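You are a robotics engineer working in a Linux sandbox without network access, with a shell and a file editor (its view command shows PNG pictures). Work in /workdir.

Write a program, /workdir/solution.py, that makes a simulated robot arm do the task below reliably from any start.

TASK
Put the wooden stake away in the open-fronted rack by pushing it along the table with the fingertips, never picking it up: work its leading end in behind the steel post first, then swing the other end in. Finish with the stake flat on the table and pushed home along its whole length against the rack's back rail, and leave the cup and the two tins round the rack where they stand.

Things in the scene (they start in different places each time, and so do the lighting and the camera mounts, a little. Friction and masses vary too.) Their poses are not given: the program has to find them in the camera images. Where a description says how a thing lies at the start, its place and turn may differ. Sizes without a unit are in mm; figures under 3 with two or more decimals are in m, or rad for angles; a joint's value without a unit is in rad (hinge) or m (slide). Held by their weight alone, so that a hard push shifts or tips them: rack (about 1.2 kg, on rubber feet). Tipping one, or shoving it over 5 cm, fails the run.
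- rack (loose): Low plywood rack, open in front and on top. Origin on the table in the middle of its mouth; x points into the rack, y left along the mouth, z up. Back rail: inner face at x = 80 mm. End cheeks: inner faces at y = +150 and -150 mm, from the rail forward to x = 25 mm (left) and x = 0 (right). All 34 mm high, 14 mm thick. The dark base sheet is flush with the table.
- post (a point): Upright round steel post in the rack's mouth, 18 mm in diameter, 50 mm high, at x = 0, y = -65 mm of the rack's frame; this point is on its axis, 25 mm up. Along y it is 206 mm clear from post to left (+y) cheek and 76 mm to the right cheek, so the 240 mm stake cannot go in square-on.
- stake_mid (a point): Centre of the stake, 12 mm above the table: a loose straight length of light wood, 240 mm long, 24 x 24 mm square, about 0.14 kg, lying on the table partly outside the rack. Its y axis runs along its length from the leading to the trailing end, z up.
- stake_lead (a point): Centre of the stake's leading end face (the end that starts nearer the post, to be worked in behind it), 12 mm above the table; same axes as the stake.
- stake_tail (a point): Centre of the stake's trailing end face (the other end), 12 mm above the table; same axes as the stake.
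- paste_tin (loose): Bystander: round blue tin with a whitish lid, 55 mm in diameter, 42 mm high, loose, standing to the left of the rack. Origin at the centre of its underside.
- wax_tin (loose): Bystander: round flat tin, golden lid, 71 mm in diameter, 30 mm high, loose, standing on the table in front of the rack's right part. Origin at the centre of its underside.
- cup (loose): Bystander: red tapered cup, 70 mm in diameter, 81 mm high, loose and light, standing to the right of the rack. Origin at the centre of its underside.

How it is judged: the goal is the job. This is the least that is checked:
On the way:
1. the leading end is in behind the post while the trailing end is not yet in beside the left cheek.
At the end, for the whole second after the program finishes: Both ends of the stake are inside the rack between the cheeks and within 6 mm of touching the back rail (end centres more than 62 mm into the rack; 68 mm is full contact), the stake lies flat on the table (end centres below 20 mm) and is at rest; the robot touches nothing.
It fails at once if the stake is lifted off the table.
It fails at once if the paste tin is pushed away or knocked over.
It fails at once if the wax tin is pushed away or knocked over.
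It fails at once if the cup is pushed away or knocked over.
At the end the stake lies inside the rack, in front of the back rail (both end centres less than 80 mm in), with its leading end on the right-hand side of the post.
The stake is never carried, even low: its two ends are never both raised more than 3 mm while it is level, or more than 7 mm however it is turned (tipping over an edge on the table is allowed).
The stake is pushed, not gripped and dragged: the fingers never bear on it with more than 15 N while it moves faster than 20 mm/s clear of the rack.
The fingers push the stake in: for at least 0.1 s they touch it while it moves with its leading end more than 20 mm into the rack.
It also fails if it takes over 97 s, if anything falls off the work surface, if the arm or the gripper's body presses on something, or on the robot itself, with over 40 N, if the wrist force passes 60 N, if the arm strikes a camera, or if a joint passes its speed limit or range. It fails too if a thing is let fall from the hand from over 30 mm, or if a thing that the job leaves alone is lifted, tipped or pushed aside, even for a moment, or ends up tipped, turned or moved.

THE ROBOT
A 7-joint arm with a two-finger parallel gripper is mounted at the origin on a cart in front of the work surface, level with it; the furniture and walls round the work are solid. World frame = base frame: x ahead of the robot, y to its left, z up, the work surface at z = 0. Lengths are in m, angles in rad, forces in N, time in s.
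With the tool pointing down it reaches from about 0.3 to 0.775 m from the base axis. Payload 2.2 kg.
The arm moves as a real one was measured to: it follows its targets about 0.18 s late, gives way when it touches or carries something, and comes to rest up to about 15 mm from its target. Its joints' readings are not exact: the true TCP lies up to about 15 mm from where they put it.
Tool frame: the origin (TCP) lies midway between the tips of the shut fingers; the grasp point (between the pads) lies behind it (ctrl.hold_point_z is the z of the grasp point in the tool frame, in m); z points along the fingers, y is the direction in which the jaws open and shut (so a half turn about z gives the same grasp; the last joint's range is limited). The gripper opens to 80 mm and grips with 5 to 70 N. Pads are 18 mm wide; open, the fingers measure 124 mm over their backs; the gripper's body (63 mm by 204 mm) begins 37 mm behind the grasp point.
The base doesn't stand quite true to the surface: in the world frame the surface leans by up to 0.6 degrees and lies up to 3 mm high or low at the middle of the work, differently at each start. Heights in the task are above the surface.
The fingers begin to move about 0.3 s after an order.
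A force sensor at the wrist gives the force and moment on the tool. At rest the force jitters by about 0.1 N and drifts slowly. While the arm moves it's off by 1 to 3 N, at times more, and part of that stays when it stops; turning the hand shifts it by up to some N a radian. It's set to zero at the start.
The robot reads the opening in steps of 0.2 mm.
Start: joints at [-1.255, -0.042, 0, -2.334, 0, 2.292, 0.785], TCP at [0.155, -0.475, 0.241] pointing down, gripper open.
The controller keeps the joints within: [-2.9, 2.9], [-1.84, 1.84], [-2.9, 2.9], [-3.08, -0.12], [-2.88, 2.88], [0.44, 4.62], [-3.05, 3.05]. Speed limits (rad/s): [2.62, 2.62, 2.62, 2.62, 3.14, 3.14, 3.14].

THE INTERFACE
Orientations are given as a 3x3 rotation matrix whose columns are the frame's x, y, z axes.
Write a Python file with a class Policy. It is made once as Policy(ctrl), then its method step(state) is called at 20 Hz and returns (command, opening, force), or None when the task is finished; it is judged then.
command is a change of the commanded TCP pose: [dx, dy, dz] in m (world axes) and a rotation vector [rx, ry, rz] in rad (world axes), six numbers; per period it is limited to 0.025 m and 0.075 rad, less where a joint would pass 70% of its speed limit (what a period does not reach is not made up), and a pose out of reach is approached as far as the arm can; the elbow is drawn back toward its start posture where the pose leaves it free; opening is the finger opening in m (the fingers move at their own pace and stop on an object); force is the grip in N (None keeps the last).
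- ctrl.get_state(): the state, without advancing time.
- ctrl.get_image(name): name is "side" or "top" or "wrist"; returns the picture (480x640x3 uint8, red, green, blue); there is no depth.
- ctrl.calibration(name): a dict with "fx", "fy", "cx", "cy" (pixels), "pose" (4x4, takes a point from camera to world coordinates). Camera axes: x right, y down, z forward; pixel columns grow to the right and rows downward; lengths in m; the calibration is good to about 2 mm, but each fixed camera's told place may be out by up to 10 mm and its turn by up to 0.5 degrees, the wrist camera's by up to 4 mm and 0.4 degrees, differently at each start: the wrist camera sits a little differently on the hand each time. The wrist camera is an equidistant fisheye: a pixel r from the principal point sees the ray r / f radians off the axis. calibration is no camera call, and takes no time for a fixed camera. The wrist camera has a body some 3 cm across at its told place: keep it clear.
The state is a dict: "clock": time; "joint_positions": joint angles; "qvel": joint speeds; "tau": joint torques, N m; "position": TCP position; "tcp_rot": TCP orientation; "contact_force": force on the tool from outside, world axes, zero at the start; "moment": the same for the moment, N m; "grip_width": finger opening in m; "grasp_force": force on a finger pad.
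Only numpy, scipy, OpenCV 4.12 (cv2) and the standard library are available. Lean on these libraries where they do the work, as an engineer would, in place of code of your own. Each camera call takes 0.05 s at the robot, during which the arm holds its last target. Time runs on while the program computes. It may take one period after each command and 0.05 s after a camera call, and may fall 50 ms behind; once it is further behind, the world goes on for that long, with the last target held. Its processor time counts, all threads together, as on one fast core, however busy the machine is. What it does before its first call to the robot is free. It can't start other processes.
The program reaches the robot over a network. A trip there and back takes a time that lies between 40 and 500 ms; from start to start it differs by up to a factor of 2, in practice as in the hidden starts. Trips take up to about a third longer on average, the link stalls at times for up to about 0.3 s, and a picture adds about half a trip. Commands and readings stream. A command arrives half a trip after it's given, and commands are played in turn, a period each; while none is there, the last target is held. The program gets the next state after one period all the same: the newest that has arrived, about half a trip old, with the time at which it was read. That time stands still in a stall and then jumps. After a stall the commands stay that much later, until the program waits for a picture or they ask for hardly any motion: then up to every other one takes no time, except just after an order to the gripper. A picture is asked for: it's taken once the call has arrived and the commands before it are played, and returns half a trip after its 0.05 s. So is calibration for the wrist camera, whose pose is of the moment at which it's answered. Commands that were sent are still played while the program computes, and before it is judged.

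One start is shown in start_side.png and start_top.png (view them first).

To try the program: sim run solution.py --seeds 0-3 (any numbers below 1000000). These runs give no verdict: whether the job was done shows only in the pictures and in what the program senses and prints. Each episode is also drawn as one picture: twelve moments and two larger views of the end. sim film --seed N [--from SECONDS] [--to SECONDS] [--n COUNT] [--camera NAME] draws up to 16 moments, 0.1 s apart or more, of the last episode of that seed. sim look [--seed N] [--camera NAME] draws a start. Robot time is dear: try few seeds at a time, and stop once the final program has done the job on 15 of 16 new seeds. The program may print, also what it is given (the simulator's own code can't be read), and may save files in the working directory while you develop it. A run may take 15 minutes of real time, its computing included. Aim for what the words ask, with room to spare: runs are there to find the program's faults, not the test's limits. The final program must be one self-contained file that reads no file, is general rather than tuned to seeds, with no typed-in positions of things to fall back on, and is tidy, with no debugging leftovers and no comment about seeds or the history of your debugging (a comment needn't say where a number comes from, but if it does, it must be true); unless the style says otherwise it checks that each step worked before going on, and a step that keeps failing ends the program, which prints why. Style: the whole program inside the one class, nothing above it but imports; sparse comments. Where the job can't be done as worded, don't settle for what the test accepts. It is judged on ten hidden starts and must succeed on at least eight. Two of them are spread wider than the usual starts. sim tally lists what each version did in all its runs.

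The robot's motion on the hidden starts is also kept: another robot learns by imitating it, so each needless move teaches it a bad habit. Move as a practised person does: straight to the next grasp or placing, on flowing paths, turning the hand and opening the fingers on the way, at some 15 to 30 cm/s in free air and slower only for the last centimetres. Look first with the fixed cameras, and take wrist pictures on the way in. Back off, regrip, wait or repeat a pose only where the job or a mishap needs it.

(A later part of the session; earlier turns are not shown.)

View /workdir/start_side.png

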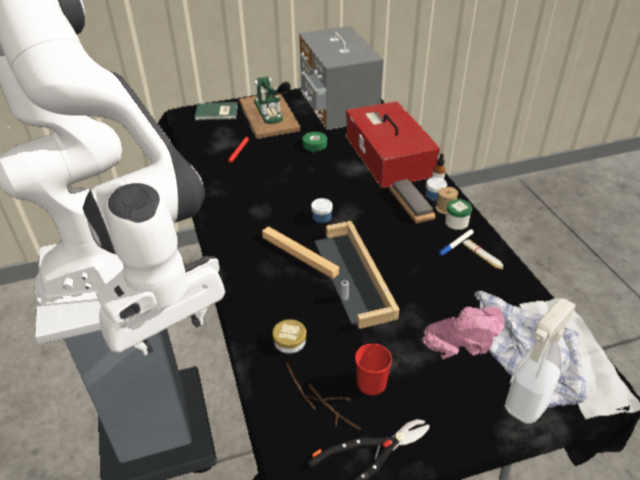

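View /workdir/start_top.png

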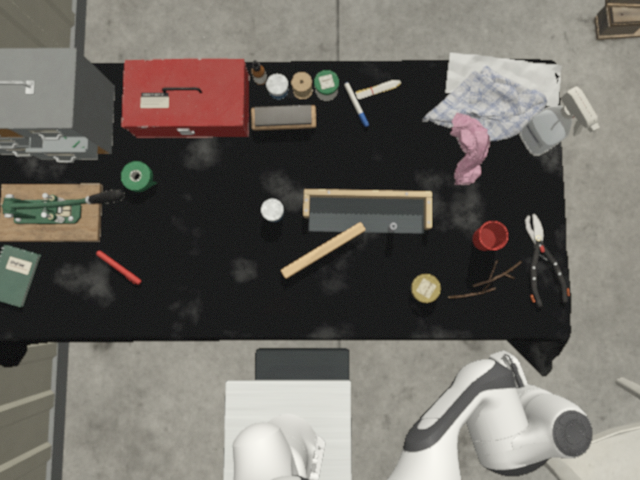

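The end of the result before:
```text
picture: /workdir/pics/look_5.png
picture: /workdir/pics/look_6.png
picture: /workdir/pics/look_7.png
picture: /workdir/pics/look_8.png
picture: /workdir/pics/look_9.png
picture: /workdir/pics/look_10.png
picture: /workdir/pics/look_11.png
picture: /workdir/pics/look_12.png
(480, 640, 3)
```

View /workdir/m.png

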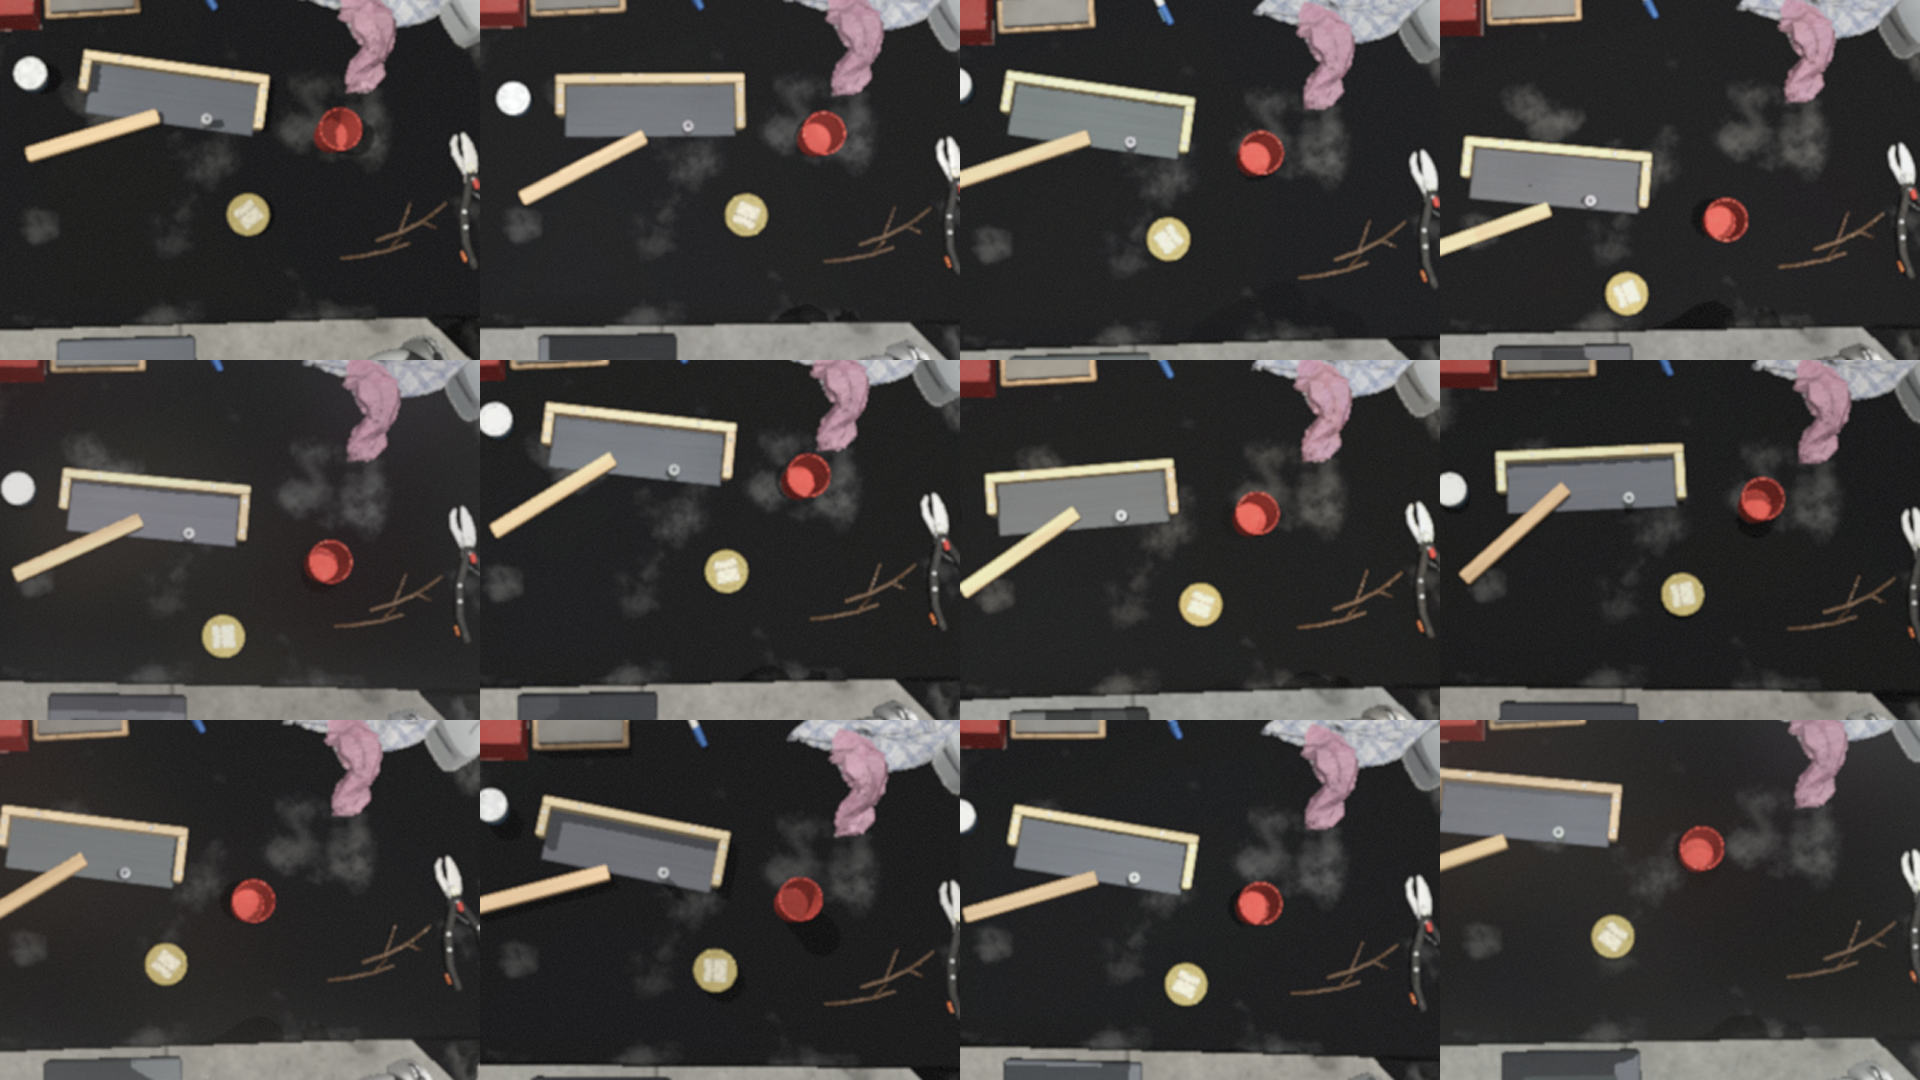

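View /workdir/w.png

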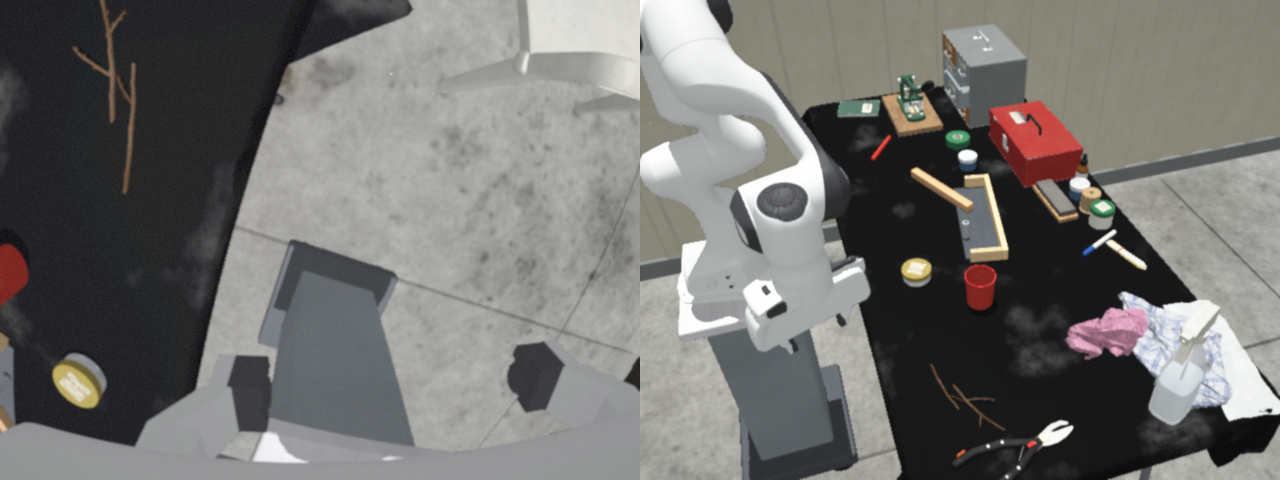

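```bash
cd /workdir; mkdir -p looks; for i in $(seq 0 59); do p=$(sim look --seed $i --camera top | sed 's/picture: //'); mv $p looks/t$i.png; done; rm -f pics/look*; cat > det.py <<'E'
import numpy as np, cv2, pickle, time
d=pickle.load(open('data/s0.pkl','rb')); cal=d['top_cal']
def rect(img,cal,z,res=.003):
    xs=np.arange(.25,.85,res); ys=np.arange(-.45,.55,res)
    X,Y=np.meshgrid(xs,ys,indexing='ij'); P=np.stack([X,Y,0*X+z],-1)
    T=cal['pose']; c=(P-T[:3,3])@T[:3,:3]
    return cv2.remap(img,(cal['fx']*c[...,0]/c[...,2]+cal['cx']).astype('f4'),(cal['fy']*c[...,1]/c[...,2]+cal['cy']).astype('f4'),1),X,Y
out=[];ms=[]
for s in range(60):
    img=cv2.imread('looks/t%d.png'%s)[:,:,::-1].copy()
    r,X,Y=rect(img,cal,.03,.002); r=r.astype(float)
    m=((r[...,0]>130)&(r[...,1]>.7*r[...,0])&(r[...,0]-r[...,2]>22)&(r[...,1]-r[...,2]>12)).astype('u1')
    if s<12: ms.append(m*255)
    n,lab,st,_=cv2.connectedComponentsWithStats(m)
    R=S=None
    for k in range(1,n):
        if st[k,4]<400: continue
        p=np.c_[X[lab==k],Y[lab==k]].astype('f4')*1000
        c,(w,h),a=cv2.minAreaRect(p)
        a=np.radians(a if w>h else a+90); u=np.array([np.cos(a),np.sin(a)]); u*=np.sign(u[1]); L,W=max(w,h),min(w,h)
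        if 305<L<350 and 80<W<115: R=(np.array(c),u)
        if 225<L<255 and W<40: S=(np.array(c),u)
    if R is None or S is None: print(s,'fail'); continue
    ey=R[1]; ex=np.array([ey[1],-ey[0]]); o=R[0]-47*ex; B=np.array([ex,ey])
    lead=B@(S[0]-120*S[1]-o); u=B@S[1]; a=np.arctan2(-u[0],u[1]); nn=np.array([np.cos(a),np.sin(a)])
    cl=(lead-[0,-65])@nn-21
    out.append([*o,np.degrees(np.arctan2(ex[1],ex[0])),*lead,np.degrees(a),cl,*(S[0]+120*S[1])])
    print(s,np.round(out[-1]))
out=np.array(out); print(out.min(0).round(),out.max(0).round(),np.sort(out[:,6]).round())
cv2.imwrite('m.png',np.vstack([np.hstack(ms[k:k+4]) for k in (0,4,8)]))
# toolbox
def ray(c,u,v): return c['pose'][:3,3],c['pose'][:3,:3]@[(u-c['cx'])/c['fx'],(v-c['cy'])/c['fy'],1]
cv2.imwrite('w.png',cv2.resize(np.hstack([d['top'][30:270,100:420],d['side'][60:300,220:540]])[:,:,::-1],None,fx=3,fy=3,interpolation=cv2.INTER_CUBIC))
E
python3 det.py
```

View /workdir/m.png

View /workdir/w.png

```text
0 [580.  21. -12.  24.  38.  37.  60. 511. 271.]
1 [683.  43.   7.  -3.  13.  32.  17. 528. 242.]
2 [ 643. -100.   -9.   -3.   18.   25.   12.  574.  148.]
3 [ 621. -102.   -0.  -14.    9.   27.    1.  497.  121.]
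4 [604. -37.  -9.   1.   7.  27.  12. 529. 198.]
5 [499.  -4.  -6. -18.   3.  25.  -8. 401. 227.]
6 [546. -69.  -6.  18.  19.  30.  37. 469. 167.]
7 [659. -76.  -7.   9.  41.  39.  52. 546. 168.]
8 [575. -17.   0.   4.   8.  35.  24. 440. 186.]
9 [604. -68.  -0.  20.  42.  42.  66. 462. 151.]
10 [583.  40.  -7.  19.   7.  39.  39. 478. 250.]
11 [588. -60. -11. -14.  29.  26.   7. 519. 203.]
12 [577. -45. -10.  -7.  -2.  26.   1. 503. 185.]
13 [655.  52.  -6. -24.  25.  25.  -5. 557. 307.]
14 [632. -84.   2.   5.  22.  41.  39. 475. 115.]
15 [561.  64. -11.   3.  -0.  31.  15. 483. 289.]
16 [633. -90.  -5.  23.   5.  39.  41. 522. 112.]
17 [ 658. -114.   -4.   -0.   16.   35.   26.  535.  108.]
18 [517. -58. -10.  26.  20.  34.  48. 447. 175.]
19 [612.  10. -10.   3.  23.  34.  31. 521. 252.]
20 [ 616. -128.   -1.   19.   11.   42.   44.  479.   64.]
21 [ 587. -142.  -12.   -1.   28.   26.   20.  531.  118.]
22 [565. -17.  -0.  18.  41.  38.  59. 434. 212.]
23 [641.  71. -13.   1.  23.  29.  23. 578. 323.]
24 [ 668. -108.   -2.   -4.   15.   26.   10.  568.  127.]
25 [ 645. -100.   -6.    2.   10.   38.   27.  521.  113.]
26 [662.  20.  -0.   1.  11.  29.  16. 547. 241.]
27 [518. -99.  -7.  13.  22.  28.  31. 447. 145.]
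28 [557.  54. -10.   7.  20.  41.  40. 445. 279.]
29 [ 572. -107.   -6.   -5.   -4.   31.    6.  468.  109.]
30 [522.  44.  -4.  -1.  22.  29.  19. 422. 284.]
31 [662. -83.  -4.   2.  -8.  28.   8. 566. 128.]
32 [512. -69.  -7.  13.  39.  37.  53. 409. 174.]
33 [ 561. -123.   -6.   13.   13.   33.   32.  466.  103.]
34 [643.  42.   2.  18.  37.  40.  59. 498. 258.]
35 [546.  61.   5.   5.   5.  41.  29. 379. 234.]
36 [ 531. -104.   -4.   24.   26.   39.   55.  417.  116.]
37 [586.  85.  -0. -12.   6.  26.  -1. 469. 307.]
38 [617. -86.  -0.  19.  -0.  33.  30. 506. 115.]
39 [563. -76.  -5.   3.  23.  28.  23. 474. 167.]
40 [623. -31. -12.   7.  31.  30.  33. 561. 226.]
41 [545. -89.   3.  19.  14.  35.  40. 416. 115.]
42 [522. -10.  -0.   5.  43.  38.  49. 381. 223.]
43 [656.  -8.   1.  -9.  -2.  33.   6. 513. 189.]
44 [547.  18.   7.  -8.  27.  31.  19. 391. 234.]
45 [590. -67.  -0.  -2.  27.  39.  36. 438. 148.]
46 [ 639. -124.   -0.   26.    7.   38.   44.  516.   71.]
47 [ 641. -114.   -8.   32.   19.   39.   57.  552.  107.]
48 [629. -44.  -0.   7.  29.  36.  40. 495. 180.]
49 [623.  39.  -3.  24.   6.  43.  45. 495. 229.]
50 [556. -17.   5.   1.  22.  34.  30. 402. 190.]
51 [ 573. -166.   -9.   23.   11.   37.   43.  484.   53.]
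52 [589.  34. -11.  -5.  26.  25.  12. 534. 293.]
53 [679. -35.   1. -11.  25.  40.  28. 509. 170.]
54 [621.  64.  -1. -13.   7.  27.  -1. 503. 286.]
55 [645.  44.  -6.  20.  37.  40.  60. 534. 278.]
56 [ 600. -172.   -0.   -3.    1.   34.   13.  464.   29.]
57 [ 643. -135.   -5.   11.    8.   37.   32.  531.   78.]
58 [652. -69.  -9.   6.  -5.  27.  12. 582. 153.]
59 [523. -32.  -4.  12.  12.  41.  39. 390. 170.]
[ 499. -172.  -13.  -24.   -8.   25.   -8.  379.   29.] [683.  85.   7.  32.  43.  43.  66. 582. 323.] [-8. -5. -1. -1.  1.  1.  6.  6.  7.  8. 10. 12. 12. 12. 12. 13. 15. 16.
 17. 19. 19. 20. 23. 23. 24. 26. 27. 28. 29. 30. 30. 31. 31. 32. 32. 33.
 36. 37. 39. 39. 39. 40. 40. 40. 41. 43. 44. 44. 45. 48. 49. 52. 53. 55.
 57. 59. 59. 60. 60. 66.]
```

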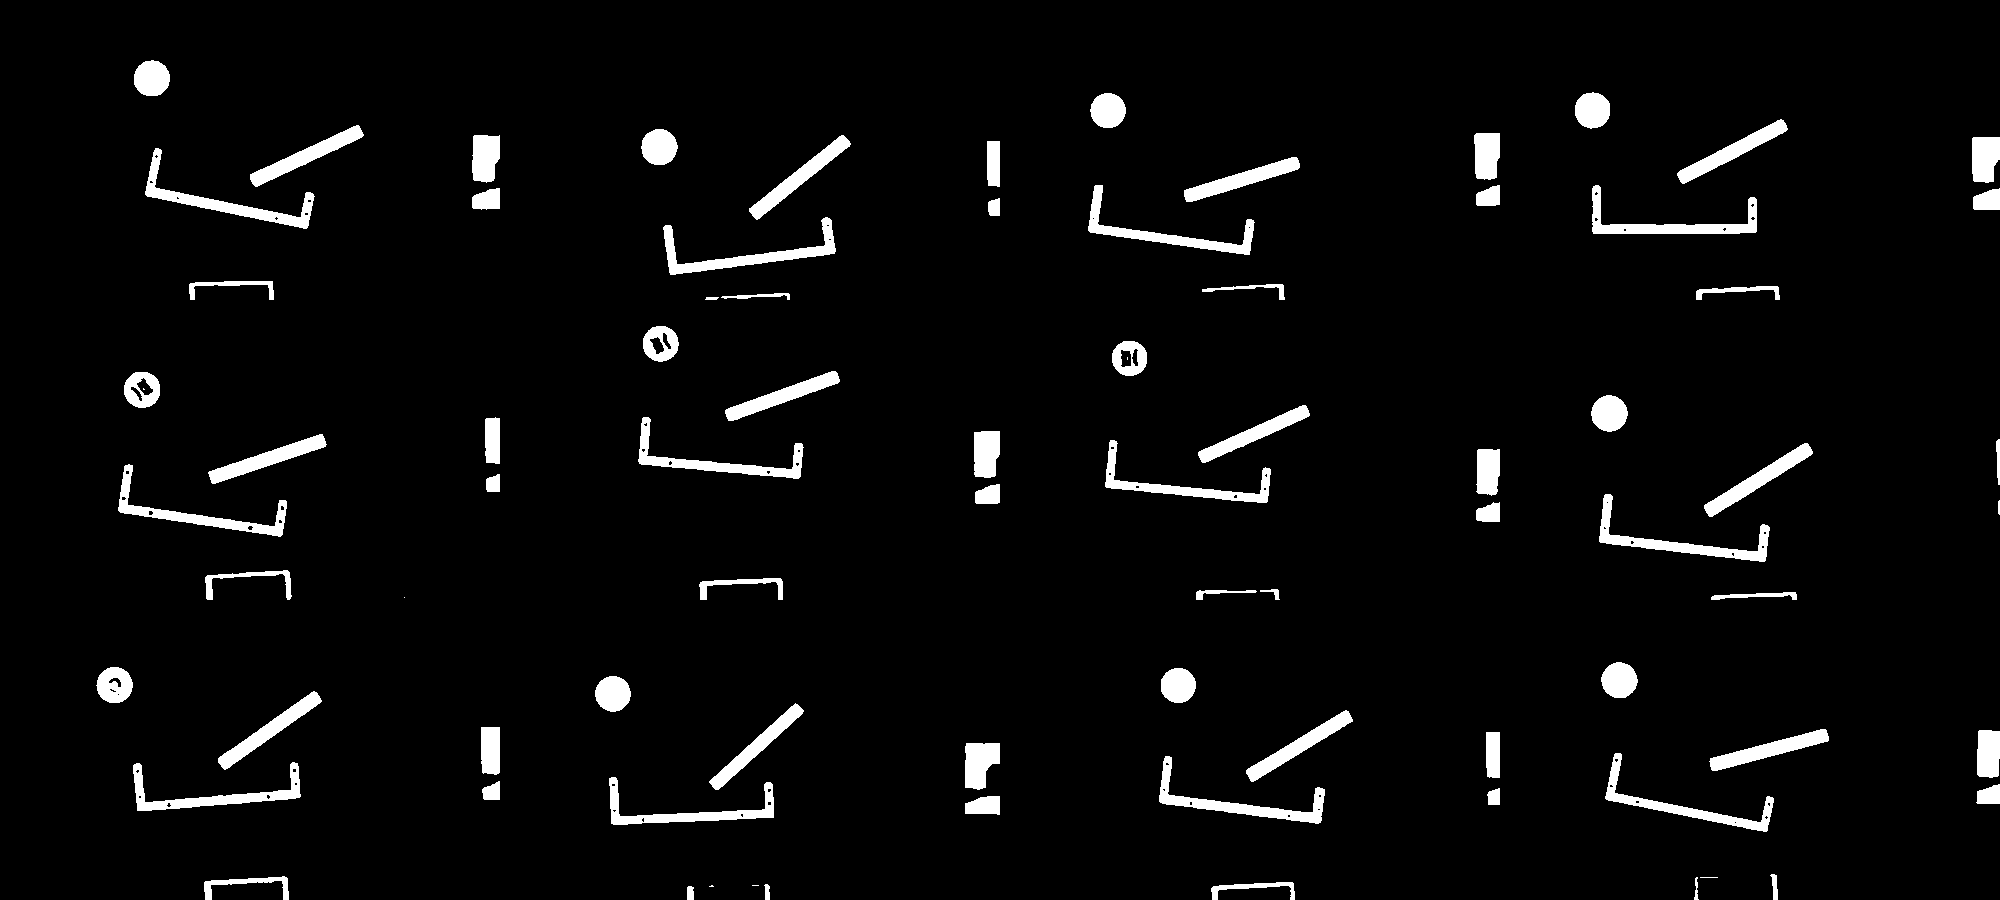

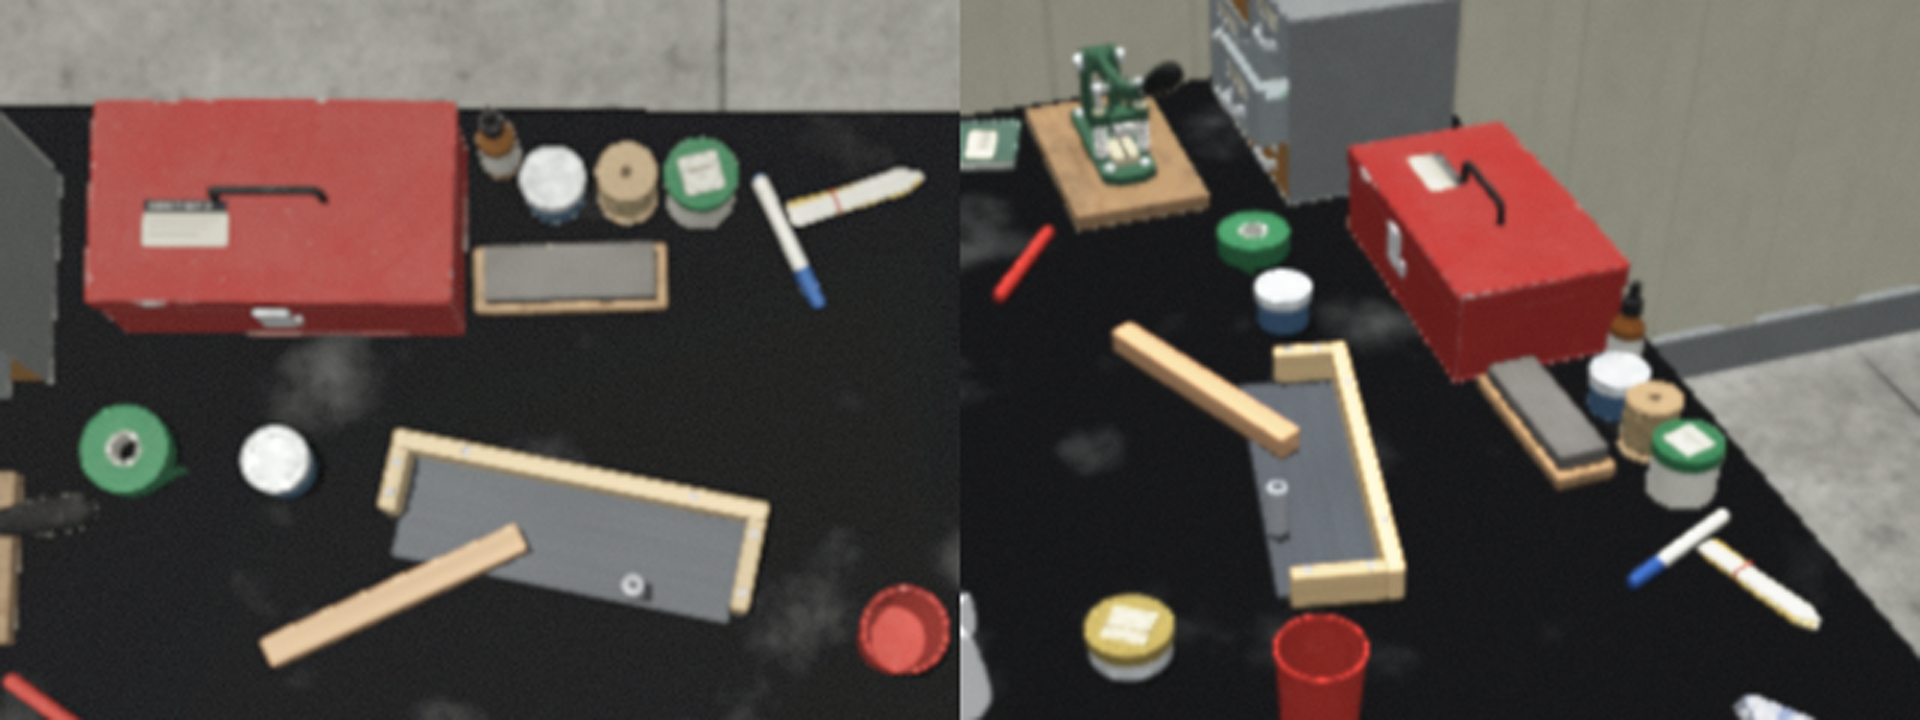

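```bash
cd /workdir; cat > exp1.py <<'E'
import numpy as np, cv2, pickle, os
from scipy.spatial.transform import Rotation as Rot
class Policy:
    def __init__(s, ctrl):
        s.c=ctrl; s.log=[]; s.pics=[]; s.g=s.run()
    def R(s,y): return Rot.from_euler('z',y).as_matrix()@np.diag([1,-1,-1.])
    def step(s,st):
        s.st=st
        r=next(s.g,None)
        if r is None:
            k=len([f for f in os.listdir('data') if f.startswith('e')])
            pickle.dump(dict(log=s.log,pics=s.pics),open('data/e%d.pkl'%k,'wb'))
        return r
    def move(s,pts,vs):
        P=[s.ref]
        for p,v in zip(pts,vs):
            n=max(1,int(np.ceil(np.linalg.norm((p-P[-1])[:3])/v/.05)))
            P+=list(np.linspace(P[-1],p,n+1)[1:])
        w=np.hanning(9); w/=w.sum(); D=np.diff(P,axis=0)
        for d in np.array([np.convolve(D[:,k],w[1:-1]) for k in range(4)]).T:
            s.ref=s.ref+d; s.log.append((s.ref,s.st)); yield [*d[:3],0,0,d[3]],0.,20
    def hold(s,n):
        for i in range(n): s.log.append((s.ref,s.st)); yield [0]*6,0.,20
    def pic(s,n):
        a=s.c.get_state(); im=s.c.get_image(n); b=s.c.get_state(); c=s.c.calibration(n); s.pics.append((n,im,c,a,b,s.c.get_state())); return im,c
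    def run(s):
        img,cal=s.pic('top')
        xs=np.arange(.25,.85,.002); ys=np.arange(-.45,.55,.002)
        X,Y=np.meshgrid(xs,ys,indexing='ij'); P=np.stack([X,Y,0*X+.03],-1)
        T=cal['pose']; c=(P-T[:3,3])@T[:3,:3]
        r=cv2.remap(img,(cal['fx']*c[...,0]/c[...,2]+cal['cx']).astype('f4'),(cal['fy']*c[...,1]/c[...,2]+cal['cy']).astype('f4'),1).astype(float)
        m=((r[...,0]>130)&(r[...,1]>.7*r[...,0])&(r[...,0]-r[...,2]>22)&(r[...,1]-r[...,2]>12)).astype('u1')
        n,lab,st,_=cv2.connectedComponentsWithStats(m)
        for k in range(1,n):
            if st[k,4]<400: continue
            p=np.c_[X[lab==k],Y[lab==k]].astype('f4')*1000
            c,(w,h),a=cv2.minAreaRect(p)
            a=np.radians(a if w>h else a+90); u=np.array([np.cos(a),np.sin(a)]); u*=np.sign(u[1]); L,W=max(w,h),min(w,h)
            if 305<L<350 and 80<W<115: R=(np.array(c)/1e3,u)
            if 225<L<255 and W<40: S=(np.array(c)/1e3,u)
        c,u=S; n=np.array([u[1],-u[0]]); yaw=np.arctan2(n[1],n[0]); ry=np.arctan2(-R[1][0],R[1][1])
        print(R,S)
        s.ref=np.r_[s.st['position'],np.arctan2(s.st['tcp_rot'][1,0],s.st['tcp_rot'][0,0])]
        v=np.r_[c+.05*u+.04*n,.15,yaw]
        yield from s.move([(s.ref+v)/2+[.04,-.02,0,0],v],[.3,.3])
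        s.pic('wrist'); yield from s.hold(12); s.pic('wrist')
        z=.065
        yield from s.move([np.r_[c+.15*u,z+.03,yaw],np.r_[c+.15*u,z,yaw]],[.18,.08])
        yield from s.hold(12); s.pic('wrist')
        yield from s.move([np.r_[c-.03*u,z,yaw-.2]],[.08])
        yield from s.hold(12); s.pic('wrist')
        e=s.ref[:2].copy()
        yield from s.move([np.r_[e-.035*n,z,yaw-.2],np.r_[e-.035*n-.06*u,z,yaw-.2],np.r_[e+.06*n-.06*u,z,ry],np.r_[e+.08*n-.06*u,z,ry]],[.1,.1,.08,.02])
        yield from s.hold(12); s.pic('wrist'); s.pic('side'); s.pic('top')
E
sim run exp1.py --seeds 0-1; cat > pl.py <<'E'
import pickle,sys,numpy as np
import cv2
def plot(series,fn,W=1500,H=260):
    rows=[]
    for name,t,Y in series:
        im=np.full((H,W,3),255,'u1'); Y=np.asarray(Y).reshape(len(t),-1); lo,hi=np.nanmin(Y),np.nanmax(Y)
        fx=lambda t_:(t_-t[0])/(t[-1]-t[0])*(W-60)+50; fy=lambda y:H-10-(y-lo)/(hi-lo+1e-9)*(H-30)
        st=10**np.floor(np.log10((hi-lo)/2+1e-9)); st*= 2 if (hi-lo)/st>10 else 1
        for g in np.arange(np.ceil(lo/st)*st,hi,st):
            cv2.line(im,(50,int(fy(g))),(W,int(fy(g))),(220,)*3); cv2.putText(im,'%g'%round(g,4),(2,int(fy(g))),0,.4,(0,0,0))
        for g in range(int(t[0])+1,int(t[-1])+1):
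            cv2.line(im,(int(fx(g)),0),(int(fx(g)),H),(220,)*3); cv2.putText(im,str(g),(int(fx(g)),H-2),0,.4,(0,0,0))
        for k in range(Y.shape[1]):
            cv2.polylines(im,[np.c_[fx(t),fy(Y[:,k])].astype('i4')],False,[(0,0,220),(0,160,0),(220,0,0),(0,0,0)][k],1,16)
        cv2.putText(im,name,(60,14),0,.5,(0,0,0)); rows.append(im)
    cv2.imwrite(fn,np.vstack(rows))
if __name__=='__main__':
  S=[];ims=[]
  for k in (0,1):
    d=pickle.load(open('data/e%d.pkl'%k,'rb')); L=d['log']
    t=np.array([l[1]['clock'] for l in L]); ref=np.array([l[0] for l in L]); p=np.array([l[1]['position'] for l in L]); F=np.array([l[1]['contact_force'] for l in L])
    lag=5; e=p-np.vstack([ref[:1]]*lag+[ref[:-lag]])[:,:3]
    tilt=np.array([l[1]['tcp_rot'][:2,2] for l in L]); yaw=np.array([np.arctan2(l[1]['tcp_rot'][1,0],l[1]['tcp_rot'][0,0]) for l in L])
    if k==0:S+=[('vel',t,np.gradient(ref[:,:3],axis=0)*2e4)]
    S+=[('err',t,np.clip(e*1e3,-20,20)),('F',t,F),('tilt',t,np.clip(np.degrees(np.c_[tilt,yaw-np.r_[[ref[0,3]]*lag,ref[:-lag,3]]]),-4,4))]
    for n,im,c,a,b,e in d['pics']: print(n,a['clock'],b['clock'],e['clock'],(a['position']*1e3).round(1),(b['position']*1e3).round(1),(e['position']*1e3).round(1), (np.linalg.inv(np.r_[np.c_[e['tcp_rot'],e['position']],[[0,0,0,1]]])@c['pose'])[:3,3].round(4))
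    ims.append([p[1] for p in d['pics'][2:]])
  plot(S,'m.png',H=200); i=ims[0]+[]
  cv2.imwrite('w.png',np.vstack([np.hstack(i[:3]),np.hstack(i[3:6]),np.hstack(ims[1][:3])])[:,:,::-1])
E
python3 pl.py
```

View /workdir/m.png

View /workdir/w.png

```text
seed 0: ran (16.44 s)
  peaks (forces smoothed over 0.04 s; joint_speed as a share of its limit): {'wrist_N': 1.94, 'joint_speed': 0.27}
  printed:
    (array([0.62637311, 0.0109792 ]), array([0.20321647, 0.97913383])) (array([0.56118768, 0.16216177]), array([-0.41977751,  0.90762704]))
seed 1: ran (16.28 s)
  peaks (forces smoothed over 0.04 s; joint_speed as a share of its limit): {'wrist_N': 1.96, 'joint_speed': 0.25}
  printed:
    (array([0.68937036, 0.02982385]), array([-0.10748184,  0.99420705])) (array([0.56792578, 0.13194321]), array([-0.60745017,  0.79435778]))
seed 0 drawn, picture: /workdir/pics/film_4_0.png
seed 1 drawn, picture: /workdir/pics/film_4_1.png
2 run
top 0.0 0.1417 0.1417 [ 155.4 -475.6  242. ] [ 155.4 -475.6  242. ] [ 155.4 -475.6  242. ] [-0.2946 -0.3447 -1.1201]
wrist 3.2417 3.4667 3.5667 [544.5 182.8 162.9] [562.8 223.3 154.9] [566.4 227.5 151.9] [ 0.0707 -0.0247 -0.0906]
wrist 4.1417 4.375 4.4667 [572.7 223.1 149.5] [573.5 222.7 148.2] [573.6 222.8 148. ] [ 0.0707 -0.0247 -0.0906]
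wrist 6.475 6.675 6.8 [499.3 297.2  65.9] [499.2 297.3  65.4] [499.1 297.5  65.3] [ 0.0707 -0.0247 -0.0906]
wrist 9.9667 10.1667 10.2667 [569.2 134.1  65.5] [569.2 134.1  65.5] [569.2 134.1  65.5] [ 0.0707 -0.0247 -0.0906]
wrist 14.3917 14.625 14.7333 [666.5 112.   67.8] [666.4 112.6  67.8] [666.4 112.8  67.8] [ 0.0707 -0.0247 -0.0906]
side 14.7333 14.9167 14.9167 [666.4 112.8  67.8] [666.4 112.8  67.8] [666.4 112.8  67.8] [-0.2124  1.3435 -0.938 ]
top 14.9167 15.0833 15.0833 [666.4 112.8  67.8] [666.4 112.8  67.8] [666.4 112.8  67.8] [-0.2224  0.2468 -1.2959]
top 0.0 0.1333 0.1333 [ 155.4 -475.6  242. ] [ 155.4 -475.6  242. ] [ 155.4 -475.6  242. ] [-0.292  -0.3499 -1.1105]
wrist 3.1333 3.375 3.4667 [537.5 155.7 162.4] [556.6 197.6 154.3] [559.9 200.1 151.9] [ 0.0705 -0.0248 -0.0908]
wrist 4.0667 4.2667 4.3583 [565.6 195.1 149.5] [566.3 194.5 148.5] [566.4 194.6 148.3] [ 0.0707 -0.0248 -0.0906]
wrist 6.35 6.5333 6.6583 [478.8 250.2  66.5] [478.7 250.4  66.2] [478.6 250.6  66.1] [ 0.0707 -0.0247 -0.0906]
wrist 9.8583 10.05 10.1417 [581.3 107.8  67.9] [581.3 107.8  67.9] [581.3 107.8  67.9] [ 0.0707 -0.0248 -0.0906]
wrist 14.25 14.475 14.5583 [681.4 106.   67.8] [681.4 106.5  67.9] [681.3 106.6  67.9] [ 0.0707 -0.0247 -0.0906]
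side 14.5583 14.75 14.75 [681.3 106.6  67.9] [681.3 106.6  67.9] [681.3 106.6  67.9] [-0.6032  1.199  -0.9651]
top 14.75 14.9417 14.9417 [681.3 106.6  67.9] [681.3 106.6  67.9] [681.3 106.6  67.9] [-0.2959  0.1624 -1.2861]
```

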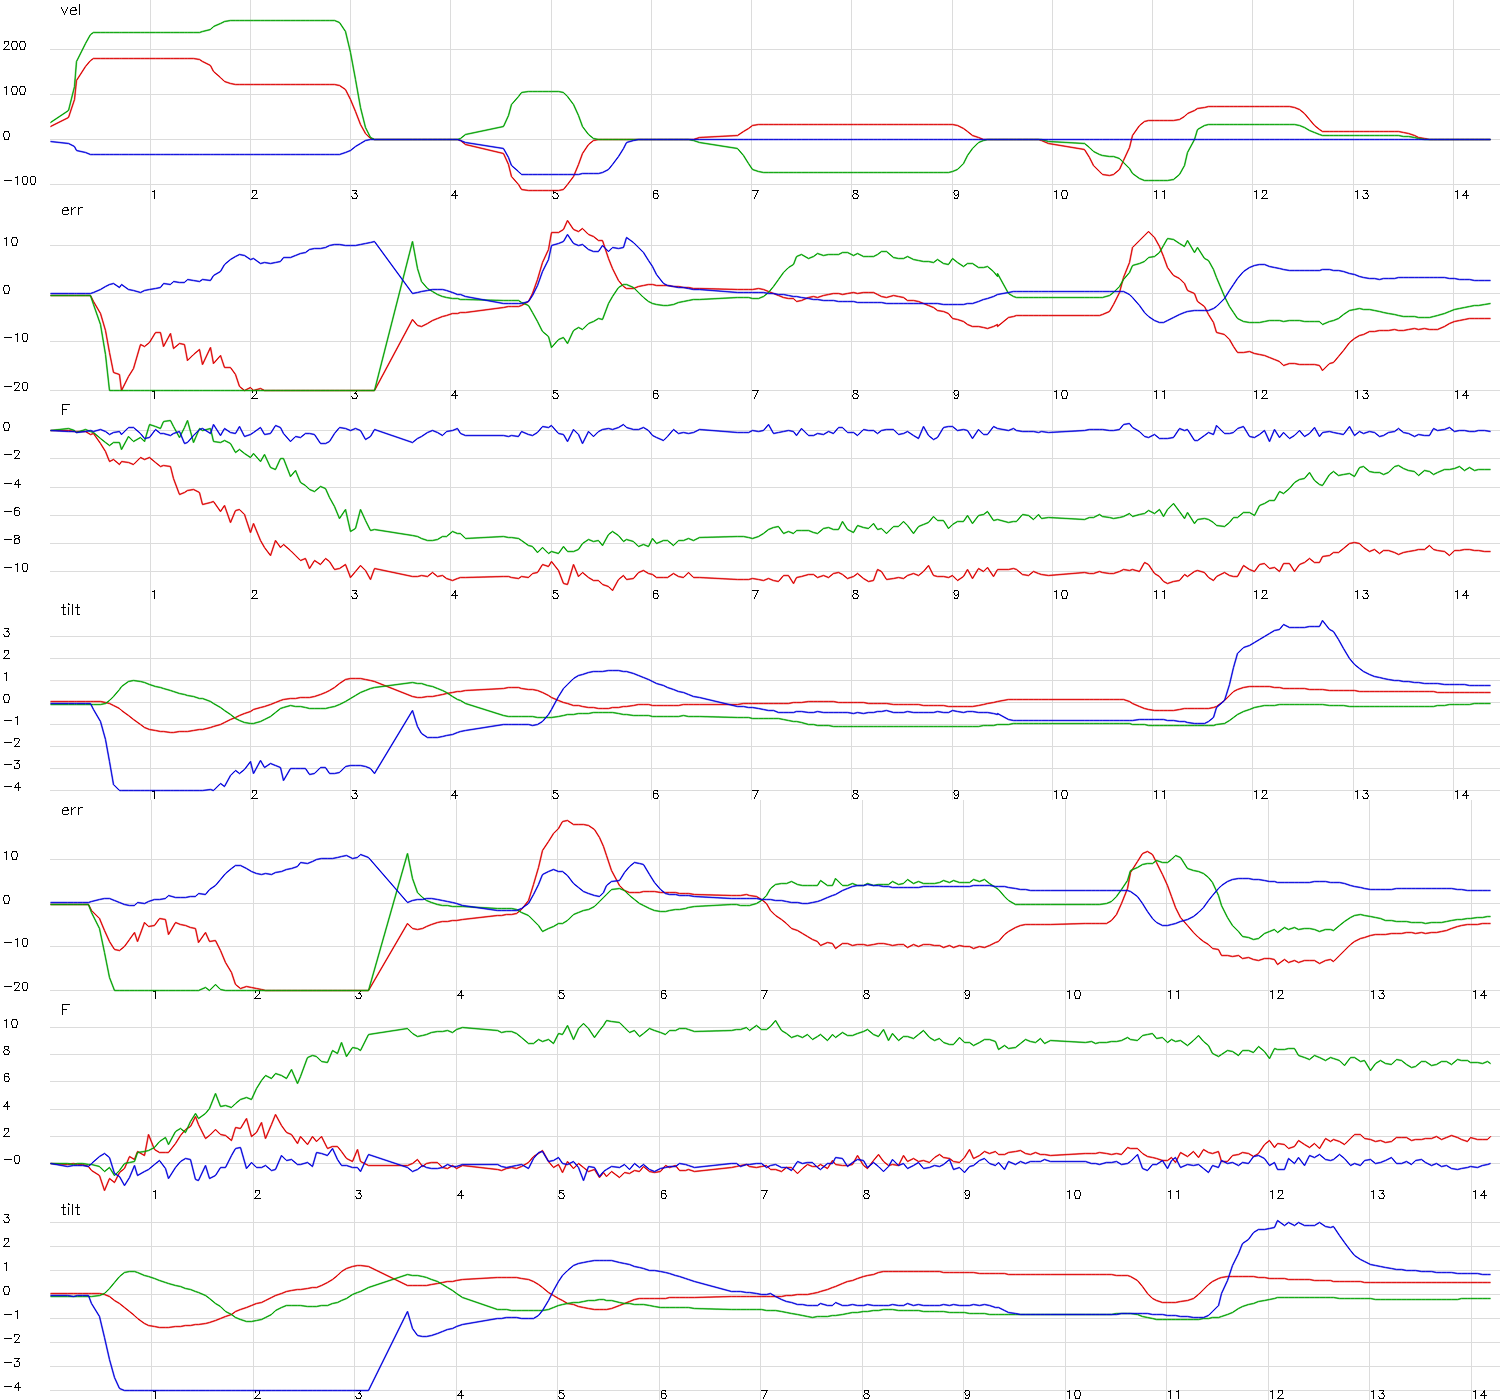

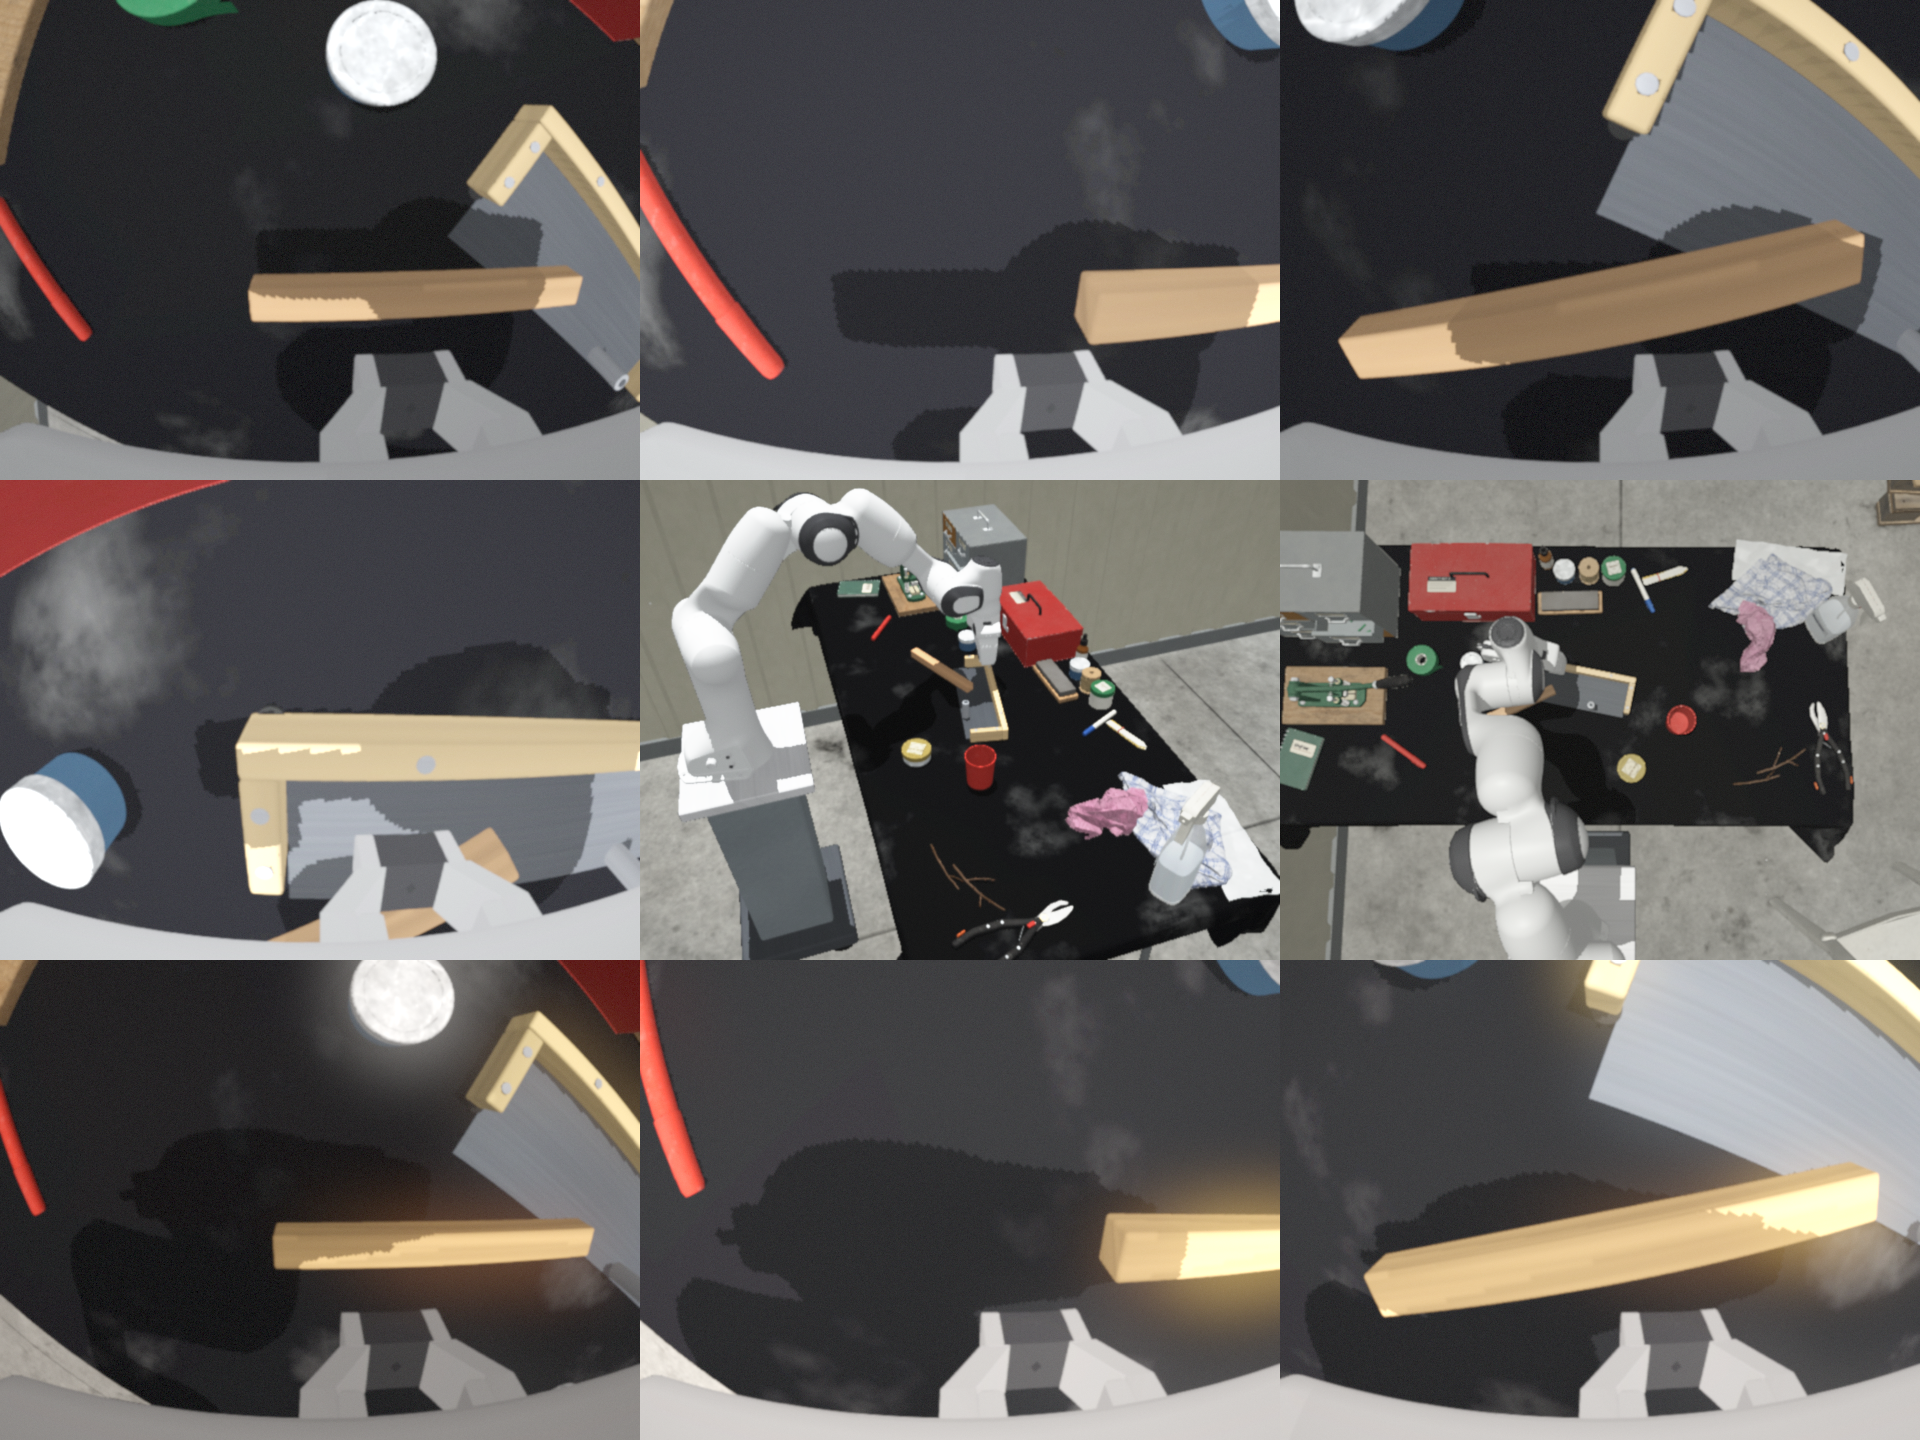

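```bash
cd /workdir; cat > idn.py <<'E'
import pickle,numpy as np
from pl import plot
S=[]
for k in (0,1):
    d=pickle.load(open('data/e%d.pkl'%k,'rb')); L=d['log']
    t=np.array([l[1]['clock'] for l in L]); ref=np.array([l[0] for l in L])[:,:3]; p=np.array([l[1]['position'] for l in L]); F=np.array([l[1]['contact_force'] for l in L])
    R=np.array([l[1]['tcp_rot'] for l in L]); A=(R-R[0]); n=60
    b=np.linalg.lstsq(A[:n,:2,:2].reshape(-1,2),F[:n,:2].ravel())[0]; print(b)
    S.append(('Fres',t,F-A[:,:,:2]@b))
    for lag in (.24,.28,.32):
        r=np.array([np.mean([np.interp(t-lag+o,t,ref[:,i]) for o in (-.08,0,.08)],0) for i in range(3)]).T
        e=(p-r)*1e3; u=p[:,:2]/np.linalg.norm(p[:,:2],axis=1)[:,None]; w=u@[[0,1],[-1,0]]
        E=np.c_[(e[:,:2]*u).sum(1),(e[:,:2]*w).sum(1),e[:,2]]; v=np.gradient(r,t,axis=0)*1e3; V=np.c_[(v[:,:2]*u).sum(1),(v[:,:2]*w).sum(1),v[:,2]]
        if lag==.32: S+=[('E r,t,z',t,np.clip(E,-15,15)),('V',t,V)]
plot(S,'m.png',H=220)
E
python3 idn.py
```

View /workdir/m.png

```text
[-7.63211466 -4.28575906]
[ 5.68044918 -1.97458335]
numpy/lib/_function_base_impl.py:1309: RuntimeWarning: divide by zero encountered in divide
  a = -(dx2) / (dx1 * (dx1 + dx2))
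numpy/lib/_function_base_impl.py:1310: RuntimeWarning: divide by zero encountered in divide
  b = (dx2 - dx1) / (dx1 * dx2)
numpy/lib/_function_base_impl.py:1311: RuntimeWarning: divide by zero encountered in divide
  c = dx1 / (dx2 * (dx1 + dx2))
numpy/lib/_function_base_impl.py:1317: RuntimeWarning: invalid value encountered in add
  out[tuple(slice1)] = a * f[tuple(slice2)] + b * f[tuple(slice3)] \
/workdir/pl.py:14: RuntimeWarning: invalid value encountered in cast
  cv2.polylines(im,[np.c_[fx(t),fy(Y[:,k])].astype('i4')],False,[(0,0,220),(0,160,0),(220,0,0),(0,0,0)][k],1,16)
```

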